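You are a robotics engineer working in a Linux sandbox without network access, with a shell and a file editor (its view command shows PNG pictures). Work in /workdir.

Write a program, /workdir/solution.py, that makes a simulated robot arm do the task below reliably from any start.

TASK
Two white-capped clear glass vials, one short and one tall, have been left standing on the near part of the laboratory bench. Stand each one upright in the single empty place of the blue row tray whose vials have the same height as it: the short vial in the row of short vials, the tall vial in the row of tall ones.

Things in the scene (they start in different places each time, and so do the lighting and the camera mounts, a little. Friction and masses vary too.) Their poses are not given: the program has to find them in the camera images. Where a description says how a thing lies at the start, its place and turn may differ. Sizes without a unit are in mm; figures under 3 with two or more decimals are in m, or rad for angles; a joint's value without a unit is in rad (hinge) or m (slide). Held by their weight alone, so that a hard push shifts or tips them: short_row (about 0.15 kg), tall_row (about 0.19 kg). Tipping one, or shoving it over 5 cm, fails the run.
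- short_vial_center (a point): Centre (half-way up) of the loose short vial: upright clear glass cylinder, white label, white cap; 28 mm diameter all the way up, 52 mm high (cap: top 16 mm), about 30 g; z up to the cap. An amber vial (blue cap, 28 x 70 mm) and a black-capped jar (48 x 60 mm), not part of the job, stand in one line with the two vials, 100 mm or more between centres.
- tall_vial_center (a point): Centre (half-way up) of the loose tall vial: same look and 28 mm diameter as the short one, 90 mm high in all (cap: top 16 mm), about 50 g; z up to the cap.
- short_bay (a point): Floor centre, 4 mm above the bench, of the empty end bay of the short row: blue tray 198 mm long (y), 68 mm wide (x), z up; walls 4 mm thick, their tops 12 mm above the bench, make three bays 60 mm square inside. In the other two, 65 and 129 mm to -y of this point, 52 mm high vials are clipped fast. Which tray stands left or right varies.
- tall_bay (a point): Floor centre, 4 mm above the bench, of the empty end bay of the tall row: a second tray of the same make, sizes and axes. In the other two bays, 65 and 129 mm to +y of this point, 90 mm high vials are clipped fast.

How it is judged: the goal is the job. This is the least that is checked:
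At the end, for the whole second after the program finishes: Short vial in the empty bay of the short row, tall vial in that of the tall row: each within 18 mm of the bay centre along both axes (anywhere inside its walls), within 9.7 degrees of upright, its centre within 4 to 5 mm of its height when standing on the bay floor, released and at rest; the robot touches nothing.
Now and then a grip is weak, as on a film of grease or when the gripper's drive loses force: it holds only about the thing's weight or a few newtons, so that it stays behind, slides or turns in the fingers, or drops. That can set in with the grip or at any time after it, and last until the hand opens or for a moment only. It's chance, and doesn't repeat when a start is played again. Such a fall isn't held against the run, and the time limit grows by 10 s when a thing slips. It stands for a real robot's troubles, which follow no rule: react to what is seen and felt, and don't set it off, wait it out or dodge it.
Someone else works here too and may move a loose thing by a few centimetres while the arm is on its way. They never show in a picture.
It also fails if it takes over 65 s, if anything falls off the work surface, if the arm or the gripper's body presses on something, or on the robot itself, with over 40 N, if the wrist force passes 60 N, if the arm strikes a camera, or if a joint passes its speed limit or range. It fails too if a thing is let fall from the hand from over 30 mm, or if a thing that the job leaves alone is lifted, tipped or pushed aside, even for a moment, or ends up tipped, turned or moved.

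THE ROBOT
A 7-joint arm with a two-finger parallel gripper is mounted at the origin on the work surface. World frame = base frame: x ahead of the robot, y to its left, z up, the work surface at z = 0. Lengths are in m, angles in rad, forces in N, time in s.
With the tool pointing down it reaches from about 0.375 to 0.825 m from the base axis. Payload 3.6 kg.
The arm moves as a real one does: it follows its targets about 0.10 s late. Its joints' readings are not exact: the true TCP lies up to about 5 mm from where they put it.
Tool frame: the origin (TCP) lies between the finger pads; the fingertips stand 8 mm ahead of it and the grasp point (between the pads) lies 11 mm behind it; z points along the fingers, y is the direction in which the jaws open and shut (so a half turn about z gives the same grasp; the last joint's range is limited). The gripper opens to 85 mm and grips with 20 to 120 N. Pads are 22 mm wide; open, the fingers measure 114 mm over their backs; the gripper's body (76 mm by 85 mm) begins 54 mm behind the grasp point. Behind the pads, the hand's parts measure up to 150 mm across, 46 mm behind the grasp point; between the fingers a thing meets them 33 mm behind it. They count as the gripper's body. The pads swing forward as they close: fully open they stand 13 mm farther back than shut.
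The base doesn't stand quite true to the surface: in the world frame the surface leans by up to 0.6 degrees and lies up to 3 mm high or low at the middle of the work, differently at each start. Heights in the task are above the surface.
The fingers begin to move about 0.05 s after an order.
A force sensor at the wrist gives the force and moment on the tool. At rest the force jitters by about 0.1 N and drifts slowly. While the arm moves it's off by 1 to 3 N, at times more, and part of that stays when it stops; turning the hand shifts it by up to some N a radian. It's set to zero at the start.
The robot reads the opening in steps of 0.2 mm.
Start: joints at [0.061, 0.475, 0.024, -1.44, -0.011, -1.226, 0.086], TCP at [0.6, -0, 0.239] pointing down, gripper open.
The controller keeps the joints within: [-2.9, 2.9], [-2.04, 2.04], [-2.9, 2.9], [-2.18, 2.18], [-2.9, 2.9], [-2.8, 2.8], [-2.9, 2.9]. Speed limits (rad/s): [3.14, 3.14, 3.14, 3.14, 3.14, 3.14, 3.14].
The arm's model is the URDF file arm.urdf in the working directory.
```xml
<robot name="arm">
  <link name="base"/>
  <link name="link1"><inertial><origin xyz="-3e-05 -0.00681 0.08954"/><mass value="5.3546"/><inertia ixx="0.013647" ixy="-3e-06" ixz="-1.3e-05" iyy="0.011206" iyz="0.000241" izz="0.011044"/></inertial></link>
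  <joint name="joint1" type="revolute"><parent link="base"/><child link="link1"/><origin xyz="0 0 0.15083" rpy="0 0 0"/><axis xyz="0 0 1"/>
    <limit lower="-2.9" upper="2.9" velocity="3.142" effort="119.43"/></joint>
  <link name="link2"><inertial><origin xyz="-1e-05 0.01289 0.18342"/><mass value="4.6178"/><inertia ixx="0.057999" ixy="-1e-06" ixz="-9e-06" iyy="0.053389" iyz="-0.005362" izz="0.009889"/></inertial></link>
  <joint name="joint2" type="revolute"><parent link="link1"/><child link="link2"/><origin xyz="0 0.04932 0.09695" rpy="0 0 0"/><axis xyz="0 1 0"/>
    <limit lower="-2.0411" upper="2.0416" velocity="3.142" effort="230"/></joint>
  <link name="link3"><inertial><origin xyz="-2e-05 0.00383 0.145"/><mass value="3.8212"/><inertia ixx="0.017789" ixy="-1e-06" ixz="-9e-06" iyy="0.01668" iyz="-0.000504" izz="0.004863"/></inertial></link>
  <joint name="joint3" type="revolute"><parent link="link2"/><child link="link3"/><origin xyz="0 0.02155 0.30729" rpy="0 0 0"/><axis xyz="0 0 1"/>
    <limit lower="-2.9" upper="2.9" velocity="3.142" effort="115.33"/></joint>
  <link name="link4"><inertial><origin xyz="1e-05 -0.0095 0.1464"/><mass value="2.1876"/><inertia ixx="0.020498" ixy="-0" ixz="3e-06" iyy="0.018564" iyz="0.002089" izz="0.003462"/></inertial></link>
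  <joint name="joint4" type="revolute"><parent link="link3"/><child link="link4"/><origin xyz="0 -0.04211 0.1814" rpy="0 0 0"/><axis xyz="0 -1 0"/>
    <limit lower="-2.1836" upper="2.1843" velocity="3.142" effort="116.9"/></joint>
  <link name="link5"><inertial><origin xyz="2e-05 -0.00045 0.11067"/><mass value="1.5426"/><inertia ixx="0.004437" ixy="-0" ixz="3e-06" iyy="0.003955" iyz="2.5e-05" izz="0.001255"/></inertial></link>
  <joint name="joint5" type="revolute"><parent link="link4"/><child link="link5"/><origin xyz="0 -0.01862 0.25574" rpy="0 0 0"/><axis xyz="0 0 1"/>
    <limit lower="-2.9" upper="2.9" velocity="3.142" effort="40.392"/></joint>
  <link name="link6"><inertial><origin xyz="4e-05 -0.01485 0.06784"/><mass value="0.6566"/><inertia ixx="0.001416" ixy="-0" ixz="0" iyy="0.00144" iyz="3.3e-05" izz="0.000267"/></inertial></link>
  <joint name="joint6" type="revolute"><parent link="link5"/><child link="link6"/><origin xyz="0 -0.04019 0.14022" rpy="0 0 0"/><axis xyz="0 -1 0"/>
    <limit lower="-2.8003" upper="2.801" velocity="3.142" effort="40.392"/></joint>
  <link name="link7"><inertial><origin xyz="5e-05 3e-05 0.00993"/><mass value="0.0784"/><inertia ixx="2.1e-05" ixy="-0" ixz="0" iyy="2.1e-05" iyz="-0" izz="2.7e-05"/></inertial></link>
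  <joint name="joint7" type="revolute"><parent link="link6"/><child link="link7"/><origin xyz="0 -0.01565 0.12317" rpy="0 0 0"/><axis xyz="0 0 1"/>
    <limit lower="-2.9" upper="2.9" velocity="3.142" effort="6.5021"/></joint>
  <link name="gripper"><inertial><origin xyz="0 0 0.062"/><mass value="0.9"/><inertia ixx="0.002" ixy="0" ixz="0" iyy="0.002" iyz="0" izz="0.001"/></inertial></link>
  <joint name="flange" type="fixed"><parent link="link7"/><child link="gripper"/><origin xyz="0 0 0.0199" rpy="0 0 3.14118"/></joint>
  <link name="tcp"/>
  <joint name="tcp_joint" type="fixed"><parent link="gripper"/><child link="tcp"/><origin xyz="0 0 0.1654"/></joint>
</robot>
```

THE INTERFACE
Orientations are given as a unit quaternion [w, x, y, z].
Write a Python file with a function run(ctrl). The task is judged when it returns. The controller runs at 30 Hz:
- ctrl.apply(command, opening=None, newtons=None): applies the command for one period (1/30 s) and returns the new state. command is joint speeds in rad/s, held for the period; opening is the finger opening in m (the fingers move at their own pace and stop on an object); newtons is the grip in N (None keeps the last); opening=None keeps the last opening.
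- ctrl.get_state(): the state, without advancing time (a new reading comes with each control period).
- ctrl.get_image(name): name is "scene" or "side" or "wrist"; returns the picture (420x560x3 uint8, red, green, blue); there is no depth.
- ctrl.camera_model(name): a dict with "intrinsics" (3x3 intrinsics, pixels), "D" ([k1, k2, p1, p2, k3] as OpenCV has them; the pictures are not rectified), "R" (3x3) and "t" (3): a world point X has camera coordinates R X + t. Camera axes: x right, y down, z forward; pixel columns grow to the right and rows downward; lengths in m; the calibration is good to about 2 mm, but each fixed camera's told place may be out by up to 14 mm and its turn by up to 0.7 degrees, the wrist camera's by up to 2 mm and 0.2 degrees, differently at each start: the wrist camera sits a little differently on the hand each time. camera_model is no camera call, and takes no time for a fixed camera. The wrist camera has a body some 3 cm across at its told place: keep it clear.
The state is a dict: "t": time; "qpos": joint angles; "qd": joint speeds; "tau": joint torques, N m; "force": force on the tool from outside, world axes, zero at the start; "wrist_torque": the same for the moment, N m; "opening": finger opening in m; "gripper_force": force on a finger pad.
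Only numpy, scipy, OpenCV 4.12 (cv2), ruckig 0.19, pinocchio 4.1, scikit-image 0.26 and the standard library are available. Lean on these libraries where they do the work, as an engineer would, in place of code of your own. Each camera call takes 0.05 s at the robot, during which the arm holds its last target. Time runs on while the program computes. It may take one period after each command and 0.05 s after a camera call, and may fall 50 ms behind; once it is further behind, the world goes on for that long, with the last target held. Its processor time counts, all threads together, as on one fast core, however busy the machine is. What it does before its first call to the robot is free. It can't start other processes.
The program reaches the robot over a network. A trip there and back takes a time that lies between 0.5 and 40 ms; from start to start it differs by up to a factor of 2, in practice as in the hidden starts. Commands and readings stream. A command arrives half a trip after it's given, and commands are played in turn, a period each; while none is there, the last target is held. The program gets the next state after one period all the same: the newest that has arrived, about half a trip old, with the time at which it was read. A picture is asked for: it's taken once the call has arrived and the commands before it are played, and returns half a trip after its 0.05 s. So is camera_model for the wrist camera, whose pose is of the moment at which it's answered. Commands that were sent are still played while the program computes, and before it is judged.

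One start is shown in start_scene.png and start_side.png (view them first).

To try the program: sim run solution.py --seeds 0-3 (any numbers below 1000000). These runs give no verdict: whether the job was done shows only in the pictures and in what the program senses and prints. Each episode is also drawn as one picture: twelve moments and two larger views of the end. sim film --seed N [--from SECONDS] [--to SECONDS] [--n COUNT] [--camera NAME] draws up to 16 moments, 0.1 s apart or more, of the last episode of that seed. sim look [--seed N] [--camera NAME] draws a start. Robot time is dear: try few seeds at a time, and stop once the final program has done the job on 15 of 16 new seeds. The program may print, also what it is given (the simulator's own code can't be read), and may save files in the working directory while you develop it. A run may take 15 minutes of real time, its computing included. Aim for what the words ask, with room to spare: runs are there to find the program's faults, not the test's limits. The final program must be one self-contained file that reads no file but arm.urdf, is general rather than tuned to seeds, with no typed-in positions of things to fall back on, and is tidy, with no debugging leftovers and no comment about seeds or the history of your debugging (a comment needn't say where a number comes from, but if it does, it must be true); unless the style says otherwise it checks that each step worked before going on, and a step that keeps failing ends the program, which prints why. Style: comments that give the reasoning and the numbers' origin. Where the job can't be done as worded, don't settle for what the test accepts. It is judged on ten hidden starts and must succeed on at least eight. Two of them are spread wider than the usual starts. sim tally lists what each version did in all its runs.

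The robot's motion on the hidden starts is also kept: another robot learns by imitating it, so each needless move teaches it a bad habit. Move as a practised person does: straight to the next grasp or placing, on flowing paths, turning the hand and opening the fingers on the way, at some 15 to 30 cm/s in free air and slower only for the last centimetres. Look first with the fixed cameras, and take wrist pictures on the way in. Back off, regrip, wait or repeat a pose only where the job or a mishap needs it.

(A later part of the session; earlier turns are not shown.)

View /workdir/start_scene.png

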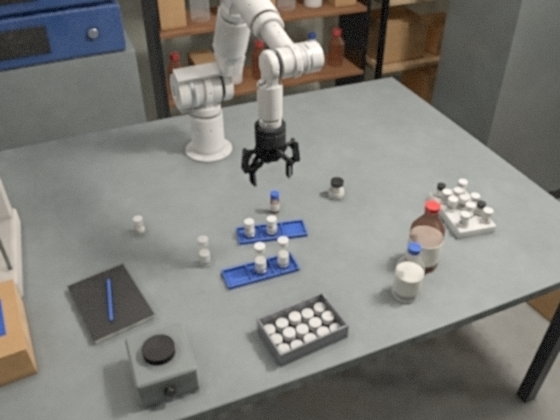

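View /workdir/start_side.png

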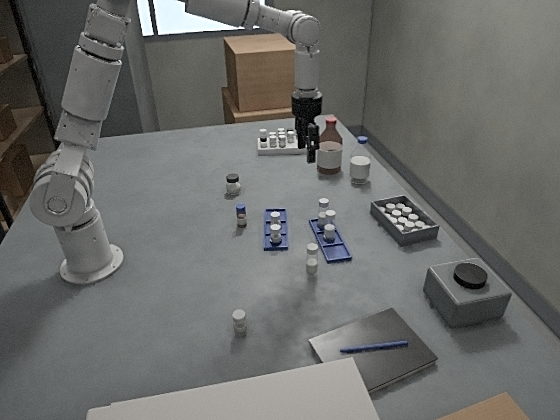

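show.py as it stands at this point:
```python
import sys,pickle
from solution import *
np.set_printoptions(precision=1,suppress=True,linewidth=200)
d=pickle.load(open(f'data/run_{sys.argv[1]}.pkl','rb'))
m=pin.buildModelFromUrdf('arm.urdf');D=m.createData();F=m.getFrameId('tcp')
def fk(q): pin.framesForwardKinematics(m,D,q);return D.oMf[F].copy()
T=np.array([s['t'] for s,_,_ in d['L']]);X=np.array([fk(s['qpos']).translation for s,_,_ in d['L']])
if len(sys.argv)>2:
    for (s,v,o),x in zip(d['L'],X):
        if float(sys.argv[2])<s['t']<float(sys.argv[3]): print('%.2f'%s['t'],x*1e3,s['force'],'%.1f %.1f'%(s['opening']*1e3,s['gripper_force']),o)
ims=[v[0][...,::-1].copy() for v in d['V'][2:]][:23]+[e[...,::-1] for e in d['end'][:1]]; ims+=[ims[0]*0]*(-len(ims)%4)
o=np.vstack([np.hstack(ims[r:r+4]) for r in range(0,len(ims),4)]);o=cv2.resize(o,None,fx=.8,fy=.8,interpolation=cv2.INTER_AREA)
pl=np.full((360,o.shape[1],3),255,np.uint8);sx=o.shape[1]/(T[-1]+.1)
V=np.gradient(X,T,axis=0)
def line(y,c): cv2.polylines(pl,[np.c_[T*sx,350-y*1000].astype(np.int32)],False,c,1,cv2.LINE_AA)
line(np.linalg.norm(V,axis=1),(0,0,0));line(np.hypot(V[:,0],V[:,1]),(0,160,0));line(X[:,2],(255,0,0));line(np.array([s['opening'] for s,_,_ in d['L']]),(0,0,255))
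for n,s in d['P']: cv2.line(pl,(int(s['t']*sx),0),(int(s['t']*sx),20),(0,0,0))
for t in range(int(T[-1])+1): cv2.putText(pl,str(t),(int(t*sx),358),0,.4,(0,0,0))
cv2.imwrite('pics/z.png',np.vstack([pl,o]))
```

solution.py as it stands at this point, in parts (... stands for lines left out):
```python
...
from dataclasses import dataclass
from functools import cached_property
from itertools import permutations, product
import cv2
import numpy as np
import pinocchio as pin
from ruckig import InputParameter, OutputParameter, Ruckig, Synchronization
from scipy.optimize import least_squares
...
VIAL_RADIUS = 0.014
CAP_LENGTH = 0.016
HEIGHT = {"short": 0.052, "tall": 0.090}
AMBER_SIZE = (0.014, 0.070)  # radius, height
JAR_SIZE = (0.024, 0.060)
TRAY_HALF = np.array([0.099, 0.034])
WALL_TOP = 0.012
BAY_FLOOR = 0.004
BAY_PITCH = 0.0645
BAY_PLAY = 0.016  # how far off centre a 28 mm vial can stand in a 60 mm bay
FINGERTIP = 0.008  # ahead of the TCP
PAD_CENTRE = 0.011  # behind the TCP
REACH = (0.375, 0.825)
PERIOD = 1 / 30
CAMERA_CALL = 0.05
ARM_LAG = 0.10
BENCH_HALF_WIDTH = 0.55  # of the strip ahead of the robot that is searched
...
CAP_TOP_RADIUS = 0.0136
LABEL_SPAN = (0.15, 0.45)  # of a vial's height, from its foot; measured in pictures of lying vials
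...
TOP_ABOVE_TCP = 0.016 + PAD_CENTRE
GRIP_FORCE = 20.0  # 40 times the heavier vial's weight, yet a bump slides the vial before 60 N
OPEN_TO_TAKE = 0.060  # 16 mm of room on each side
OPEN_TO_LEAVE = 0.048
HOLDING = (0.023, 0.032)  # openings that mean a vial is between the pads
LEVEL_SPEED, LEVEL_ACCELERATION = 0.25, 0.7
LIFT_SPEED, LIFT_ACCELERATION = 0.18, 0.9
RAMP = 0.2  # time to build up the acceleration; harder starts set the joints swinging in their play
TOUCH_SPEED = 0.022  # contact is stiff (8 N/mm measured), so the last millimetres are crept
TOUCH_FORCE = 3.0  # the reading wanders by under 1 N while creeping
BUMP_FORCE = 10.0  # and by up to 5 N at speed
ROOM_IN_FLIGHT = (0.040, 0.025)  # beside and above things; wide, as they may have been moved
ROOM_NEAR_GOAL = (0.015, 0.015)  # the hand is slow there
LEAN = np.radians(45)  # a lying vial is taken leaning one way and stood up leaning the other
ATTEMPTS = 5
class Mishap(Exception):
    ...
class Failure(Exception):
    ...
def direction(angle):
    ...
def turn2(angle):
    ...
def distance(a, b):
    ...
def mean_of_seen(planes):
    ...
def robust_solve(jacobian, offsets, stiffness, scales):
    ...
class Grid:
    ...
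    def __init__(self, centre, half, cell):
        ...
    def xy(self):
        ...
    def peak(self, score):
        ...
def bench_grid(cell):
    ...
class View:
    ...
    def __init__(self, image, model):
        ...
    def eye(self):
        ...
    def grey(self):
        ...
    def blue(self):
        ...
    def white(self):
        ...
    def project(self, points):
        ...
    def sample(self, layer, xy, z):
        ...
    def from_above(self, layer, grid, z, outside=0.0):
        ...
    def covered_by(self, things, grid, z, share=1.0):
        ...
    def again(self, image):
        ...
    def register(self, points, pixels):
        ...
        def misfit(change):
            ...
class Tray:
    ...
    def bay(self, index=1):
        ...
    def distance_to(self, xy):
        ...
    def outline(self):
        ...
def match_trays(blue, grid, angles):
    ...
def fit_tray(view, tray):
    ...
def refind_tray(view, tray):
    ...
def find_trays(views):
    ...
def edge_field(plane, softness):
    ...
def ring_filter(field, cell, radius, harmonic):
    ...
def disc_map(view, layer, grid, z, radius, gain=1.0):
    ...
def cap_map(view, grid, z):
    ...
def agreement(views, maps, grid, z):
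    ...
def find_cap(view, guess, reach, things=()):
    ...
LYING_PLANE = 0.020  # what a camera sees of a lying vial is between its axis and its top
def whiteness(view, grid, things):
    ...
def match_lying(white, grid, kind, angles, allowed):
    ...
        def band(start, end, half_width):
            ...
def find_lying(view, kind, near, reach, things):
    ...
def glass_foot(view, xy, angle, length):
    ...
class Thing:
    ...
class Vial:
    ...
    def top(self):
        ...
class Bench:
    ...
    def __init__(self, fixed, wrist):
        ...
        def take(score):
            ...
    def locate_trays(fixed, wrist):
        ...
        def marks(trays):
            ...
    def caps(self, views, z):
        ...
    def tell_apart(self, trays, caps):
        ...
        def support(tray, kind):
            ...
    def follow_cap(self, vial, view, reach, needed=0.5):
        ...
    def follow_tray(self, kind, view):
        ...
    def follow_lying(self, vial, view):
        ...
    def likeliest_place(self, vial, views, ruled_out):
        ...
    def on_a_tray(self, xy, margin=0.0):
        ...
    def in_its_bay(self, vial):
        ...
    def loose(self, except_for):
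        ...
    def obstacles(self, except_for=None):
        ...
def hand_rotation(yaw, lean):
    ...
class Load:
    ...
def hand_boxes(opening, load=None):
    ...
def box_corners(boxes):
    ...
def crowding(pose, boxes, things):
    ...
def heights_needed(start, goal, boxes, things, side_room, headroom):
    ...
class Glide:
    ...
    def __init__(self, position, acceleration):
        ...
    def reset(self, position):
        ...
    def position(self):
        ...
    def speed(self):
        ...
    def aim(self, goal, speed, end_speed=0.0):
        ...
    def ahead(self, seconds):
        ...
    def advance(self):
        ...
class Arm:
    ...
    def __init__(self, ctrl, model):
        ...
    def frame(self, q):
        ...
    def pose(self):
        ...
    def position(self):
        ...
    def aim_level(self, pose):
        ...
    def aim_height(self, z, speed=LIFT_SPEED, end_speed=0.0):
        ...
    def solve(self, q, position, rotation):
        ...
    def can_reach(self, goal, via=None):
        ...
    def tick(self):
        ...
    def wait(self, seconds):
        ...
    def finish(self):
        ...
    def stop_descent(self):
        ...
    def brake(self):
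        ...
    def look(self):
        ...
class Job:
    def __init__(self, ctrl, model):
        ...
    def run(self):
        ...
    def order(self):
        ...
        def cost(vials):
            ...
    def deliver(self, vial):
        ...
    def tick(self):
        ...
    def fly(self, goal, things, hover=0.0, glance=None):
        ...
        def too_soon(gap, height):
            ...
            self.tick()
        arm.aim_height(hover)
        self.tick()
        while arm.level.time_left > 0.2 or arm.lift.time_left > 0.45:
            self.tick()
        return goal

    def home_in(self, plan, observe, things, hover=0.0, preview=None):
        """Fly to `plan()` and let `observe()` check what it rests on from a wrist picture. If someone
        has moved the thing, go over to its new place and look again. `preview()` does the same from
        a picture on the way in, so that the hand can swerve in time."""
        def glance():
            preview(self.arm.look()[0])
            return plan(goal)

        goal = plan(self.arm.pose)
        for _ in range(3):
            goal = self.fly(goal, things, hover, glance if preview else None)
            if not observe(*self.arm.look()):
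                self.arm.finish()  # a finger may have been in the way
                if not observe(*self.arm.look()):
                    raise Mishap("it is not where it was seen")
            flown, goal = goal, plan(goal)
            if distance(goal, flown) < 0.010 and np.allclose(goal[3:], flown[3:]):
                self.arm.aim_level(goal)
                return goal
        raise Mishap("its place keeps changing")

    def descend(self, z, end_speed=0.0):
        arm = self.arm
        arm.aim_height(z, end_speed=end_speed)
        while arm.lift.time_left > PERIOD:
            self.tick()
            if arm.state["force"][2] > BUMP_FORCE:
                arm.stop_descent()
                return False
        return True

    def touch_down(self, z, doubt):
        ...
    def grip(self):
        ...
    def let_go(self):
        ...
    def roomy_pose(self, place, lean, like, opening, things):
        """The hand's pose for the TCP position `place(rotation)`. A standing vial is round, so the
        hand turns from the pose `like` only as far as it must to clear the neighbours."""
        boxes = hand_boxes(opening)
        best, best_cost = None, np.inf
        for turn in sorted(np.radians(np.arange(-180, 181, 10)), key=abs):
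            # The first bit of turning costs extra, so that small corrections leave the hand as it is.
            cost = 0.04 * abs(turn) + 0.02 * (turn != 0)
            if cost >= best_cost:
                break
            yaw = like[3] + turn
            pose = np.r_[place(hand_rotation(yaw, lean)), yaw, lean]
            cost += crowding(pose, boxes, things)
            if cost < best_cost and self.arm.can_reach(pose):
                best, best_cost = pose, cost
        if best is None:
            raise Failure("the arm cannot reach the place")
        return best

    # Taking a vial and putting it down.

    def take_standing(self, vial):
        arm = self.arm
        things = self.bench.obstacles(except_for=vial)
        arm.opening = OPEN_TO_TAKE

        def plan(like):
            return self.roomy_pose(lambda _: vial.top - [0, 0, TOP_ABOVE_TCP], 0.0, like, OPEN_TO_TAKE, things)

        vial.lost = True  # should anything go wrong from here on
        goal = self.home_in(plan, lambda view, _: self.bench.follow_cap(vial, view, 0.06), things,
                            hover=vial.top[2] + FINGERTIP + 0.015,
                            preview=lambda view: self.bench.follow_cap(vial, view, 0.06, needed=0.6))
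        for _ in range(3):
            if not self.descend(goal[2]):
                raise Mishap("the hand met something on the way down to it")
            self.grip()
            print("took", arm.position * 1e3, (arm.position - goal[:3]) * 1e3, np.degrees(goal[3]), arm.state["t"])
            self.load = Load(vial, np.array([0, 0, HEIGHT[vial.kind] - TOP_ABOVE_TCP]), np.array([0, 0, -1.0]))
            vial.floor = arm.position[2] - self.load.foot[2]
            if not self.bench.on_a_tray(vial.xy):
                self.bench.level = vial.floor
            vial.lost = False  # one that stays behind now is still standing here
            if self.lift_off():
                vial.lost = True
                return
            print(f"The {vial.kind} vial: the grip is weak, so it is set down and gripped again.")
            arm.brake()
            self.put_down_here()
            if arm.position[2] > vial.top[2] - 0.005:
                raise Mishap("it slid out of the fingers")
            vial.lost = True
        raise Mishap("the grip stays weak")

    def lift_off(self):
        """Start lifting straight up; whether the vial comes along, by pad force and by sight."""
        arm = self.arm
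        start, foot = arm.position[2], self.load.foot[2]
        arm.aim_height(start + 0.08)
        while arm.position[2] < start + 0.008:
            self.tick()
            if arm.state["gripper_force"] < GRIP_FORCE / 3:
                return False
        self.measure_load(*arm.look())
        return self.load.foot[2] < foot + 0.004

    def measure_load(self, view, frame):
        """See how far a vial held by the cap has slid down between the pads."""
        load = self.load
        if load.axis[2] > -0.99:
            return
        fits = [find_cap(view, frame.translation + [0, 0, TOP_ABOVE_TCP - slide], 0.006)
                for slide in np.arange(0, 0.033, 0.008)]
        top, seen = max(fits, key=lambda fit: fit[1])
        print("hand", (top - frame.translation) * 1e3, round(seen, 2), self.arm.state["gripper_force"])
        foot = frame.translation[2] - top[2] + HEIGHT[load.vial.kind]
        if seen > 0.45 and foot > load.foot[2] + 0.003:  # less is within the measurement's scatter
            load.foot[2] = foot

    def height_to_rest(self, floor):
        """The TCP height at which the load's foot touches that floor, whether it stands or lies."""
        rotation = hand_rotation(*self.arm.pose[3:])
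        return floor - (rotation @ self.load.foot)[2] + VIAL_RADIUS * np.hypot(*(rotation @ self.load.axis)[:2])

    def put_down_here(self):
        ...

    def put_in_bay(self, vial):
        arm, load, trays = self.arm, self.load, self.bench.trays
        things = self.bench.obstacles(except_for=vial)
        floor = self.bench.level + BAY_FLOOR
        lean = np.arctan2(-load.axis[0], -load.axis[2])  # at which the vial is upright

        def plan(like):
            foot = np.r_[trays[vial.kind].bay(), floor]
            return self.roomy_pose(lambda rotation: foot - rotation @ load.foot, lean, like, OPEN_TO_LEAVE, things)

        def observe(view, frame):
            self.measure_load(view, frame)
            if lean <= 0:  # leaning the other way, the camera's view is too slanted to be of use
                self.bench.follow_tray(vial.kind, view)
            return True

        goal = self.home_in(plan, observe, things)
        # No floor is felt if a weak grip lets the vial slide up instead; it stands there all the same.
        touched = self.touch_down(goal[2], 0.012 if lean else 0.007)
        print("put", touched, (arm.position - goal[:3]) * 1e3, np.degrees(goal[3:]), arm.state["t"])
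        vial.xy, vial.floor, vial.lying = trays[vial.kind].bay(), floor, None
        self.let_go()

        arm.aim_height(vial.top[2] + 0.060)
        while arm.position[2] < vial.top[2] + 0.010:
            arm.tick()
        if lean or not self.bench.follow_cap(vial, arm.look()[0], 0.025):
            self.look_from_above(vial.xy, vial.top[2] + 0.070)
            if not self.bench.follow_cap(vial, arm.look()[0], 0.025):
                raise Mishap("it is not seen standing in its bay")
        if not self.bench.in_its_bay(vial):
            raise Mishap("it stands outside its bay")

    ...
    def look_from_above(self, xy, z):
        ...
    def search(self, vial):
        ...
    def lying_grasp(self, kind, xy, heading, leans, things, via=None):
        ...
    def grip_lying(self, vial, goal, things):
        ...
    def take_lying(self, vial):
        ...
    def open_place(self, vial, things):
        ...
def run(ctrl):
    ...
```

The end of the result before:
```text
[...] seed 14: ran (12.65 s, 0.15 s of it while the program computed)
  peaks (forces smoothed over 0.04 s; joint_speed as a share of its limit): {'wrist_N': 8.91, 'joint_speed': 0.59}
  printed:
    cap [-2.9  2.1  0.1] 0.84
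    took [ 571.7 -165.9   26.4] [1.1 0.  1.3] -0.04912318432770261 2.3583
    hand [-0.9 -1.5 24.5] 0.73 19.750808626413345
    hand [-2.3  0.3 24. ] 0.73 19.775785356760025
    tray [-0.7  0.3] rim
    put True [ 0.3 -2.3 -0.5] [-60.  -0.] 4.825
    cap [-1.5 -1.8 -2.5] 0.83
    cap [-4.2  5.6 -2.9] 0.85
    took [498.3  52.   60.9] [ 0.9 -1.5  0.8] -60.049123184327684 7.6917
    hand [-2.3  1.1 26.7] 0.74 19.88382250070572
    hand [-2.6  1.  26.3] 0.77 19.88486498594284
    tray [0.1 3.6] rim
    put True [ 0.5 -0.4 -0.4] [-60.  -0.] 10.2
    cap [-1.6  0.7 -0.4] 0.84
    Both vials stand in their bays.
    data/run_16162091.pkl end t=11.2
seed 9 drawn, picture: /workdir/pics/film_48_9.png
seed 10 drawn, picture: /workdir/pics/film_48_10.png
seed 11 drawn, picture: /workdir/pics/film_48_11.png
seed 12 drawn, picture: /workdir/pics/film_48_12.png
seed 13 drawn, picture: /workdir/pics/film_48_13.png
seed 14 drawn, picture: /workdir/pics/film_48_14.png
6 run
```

```bash
cd /workdir; python - <<'E'
s=open('solution.py').read()
def rep(a,b):
    global s
    assert a in s,a
    s=s.replace(a,b)
def between(a,b,new):
    global s
    i=s.index(a);j=s.index(b,i);s=s[:i]+new+s[j:]
between("    def home_in","    def descend",'''    def home_in(self, place, lean, opening, things, observe, preview=None, hover=0.0):
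        """Fly to above the TCP position `place(rotation)`; returns the pose to go down to.

        `observe(view, frame)` updates what the place rests on from a last wrist picture, and
        `preview(view)` from one on the way in. If someone has moved the thing by then, the hand
        goes over to its new place and looks again."""
        def updated(pose):
            nudged = np.r_[place(hand_rotation(*pose[3:])), pose[3:]]
            return nudged if distance(nudged, pose) < 0.010 else self.roomy_pose(place, lean, pose, opening, things)

        def glance():
            preview(self.arm.look()[0])
            return updated(goal)

        goal = self.roomy_pose(place, lean, self.arm.pose, opening, things)
        for _ in range(3):
            flown = self.fly(goal, things, hover, glance if preview else None)
            if not observe(*self.arm.look()):
                self.arm.finish()  # a finger may have been in the way
                if not observe(*self.arm.look()):
                    raise Mishap("it is not where it was seen")
            goal = updated(flown)
            if distance(goal, flown) < 0.010:
                self.arm.aim_level(goal)
                return goal
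        raise Mishap("its place keeps changing")

''')
between("    def take_standing","    def height_to_rest",'''    def take_standing(self, vial):
        arm, bench = self.arm, self.bench
        arm.opening = OPEN_TO_TAKE
        vial.lost = True  # should anything go wrong from here on
        goal = self.home_in(lambda _: vial.top - [0, 0, TOP_ABOVE_TCP], 0.0, OPEN_TO_TAKE, bench.obstacles(vial),
                            observe=lambda view, _: bench.follow_cap(vial, view, 0.06),
                            preview=lambda view: bench.follow_cap(vial, view, 0.06, needed=0.6),
                            hover=vial.top[2] + FINGERTIP + 0.015)
        for _ in range(3):
            if not self.descend(goal[2]):
                raise Mishap("the hand met something on the way down to it")
            self.grip()
            print("took", arm.position * 1e3, (arm.position - goal[:3]) * 1e3, np.degrees(goal[3]), arm.state["t"])
            self.load = Load(vial, np.array([0, 0, HEIGHT[vial.kind] - TOP_ABOVE_TCP]), np.array([0, 0, -1.0]))
            self.measure_load(*arm.look())
            vial.floor = arm.position[2] - self.load.foot[2]
            if not bench.on_a_tray(vial.xy):
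                bench.level = vial.floor
            vial.lost = False  # one that stays behind now is still standing here
            if self.lift_off():
                vial.lost = True
                return
            print(f"The {vial.kind} vial: the grip is weak, so it is set down and gripped again.")
            arm.brake()
            self.put_down_here()
            if arm.position[2] > vial.top[2] - 0.005:
                raise Mishap("it slid out of the fingers")
            vial.lost = True
        raise Mishap("the grip stays weak")

    def lift_off(self):
        """Start lifting straight up; whether the vial comes along, by pad force and by sight."""
        arm = self.arm
        start, foot = arm.position[2], self.load.foot[2]
        arm.aim_height(start + 0.08)
        while arm.position[2] < start + 0.008:
            self.tick()
            if arm.state["gripper_force"] < GRIP_FORCE / 3:
                return False
        self.measure_load(*arm.look())
        return self.load.foot[2] < foot + 0.005

    def measure_load(self, view, frame):
        """See how far a vial held by the cap hangs below the TCP, as it may slide between the pads."""
        load = self.load
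        if load.axis[2] > -0.99:
            return
        fits = [find_cap(view, frame.translation + [0, 0, TOP_ABOVE_TCP - slide], 0.008)
                for slide in np.arange(0, 0.033, 0.008)]
        top, seen = max(fits, key=lambda fit: fit[1])
        print("hand", (top - frame.translation) * 1e3, round(seen, 2), self.arm.state["gripper_force"])
        if seen > 0.45:
            load.foot[2] = frame.translation[2] - top[2] + HEIGHT[load.vial.kind]

''')
between("        def plan(like):\n            foot","        def observe(view, frame):\n            self.measure_load","""        def place(rotation):
            return np.r_[trays[vial.kind].bay(), floor] - rotation @ load.foot

""")
rep("goal = self.home_in(plan, observe, things)","goal = self.home_in(place, lean, OPEN_TO_LEAVE, things, observe)")
rep("""            # The first bit of turning costs extra, so that small corrections leave the hand as it is.
            cost = 0.04 * abs(turn) + 0.02 * (turn != 0)
""","""            cost = 0.04 * abs(turn)
""")
open('solution.py','w').write(s)
E
python - <<'E'
import pickle,numpy as np,pinocchio as pin
m=pin.buildModelFromUrdf('/workdir/arm.urdf');D=m.createData();F=m.getFrameId('tcp')
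def fk(q): pin.framesForwardKinematics(m,D,q);return D.oMf[F].translation.copy()
for n,t,p in(('16150049',1.5,(.523,-.319)),('16162624',1.0,(.528,-.246)),('16044022',12.2,(.411,-.357)),('15657101',1.0,(.504,-.006)),('15651148',1.1,(.546,-.312))):
    L=pickle.load(open(f'/workdir/data/run_{n}.pkl','rb'))['L'];s=min(L,key=lambda r:abs(r[0]['t']-t))[0];x=fk(s['qpos']);d=x-[*p,.026];print(n,d.round(3),np.linalg.norm(d))
E
python show.py 16150049
```

View /workdir/pics/z.png

```text
16150049 [0.028 0.121 0.129] 0.1791012691297119
16162624 [0.052 0.176 0.177] 0.25481227057662503
16044022 [0.026 0.178 0.065] 0.1910411191130693
15657101 [0.062 0.003 0.158] 0.16990823669048816
15651148 [0.038 0.216 0.166] 0.27493445770248065
```

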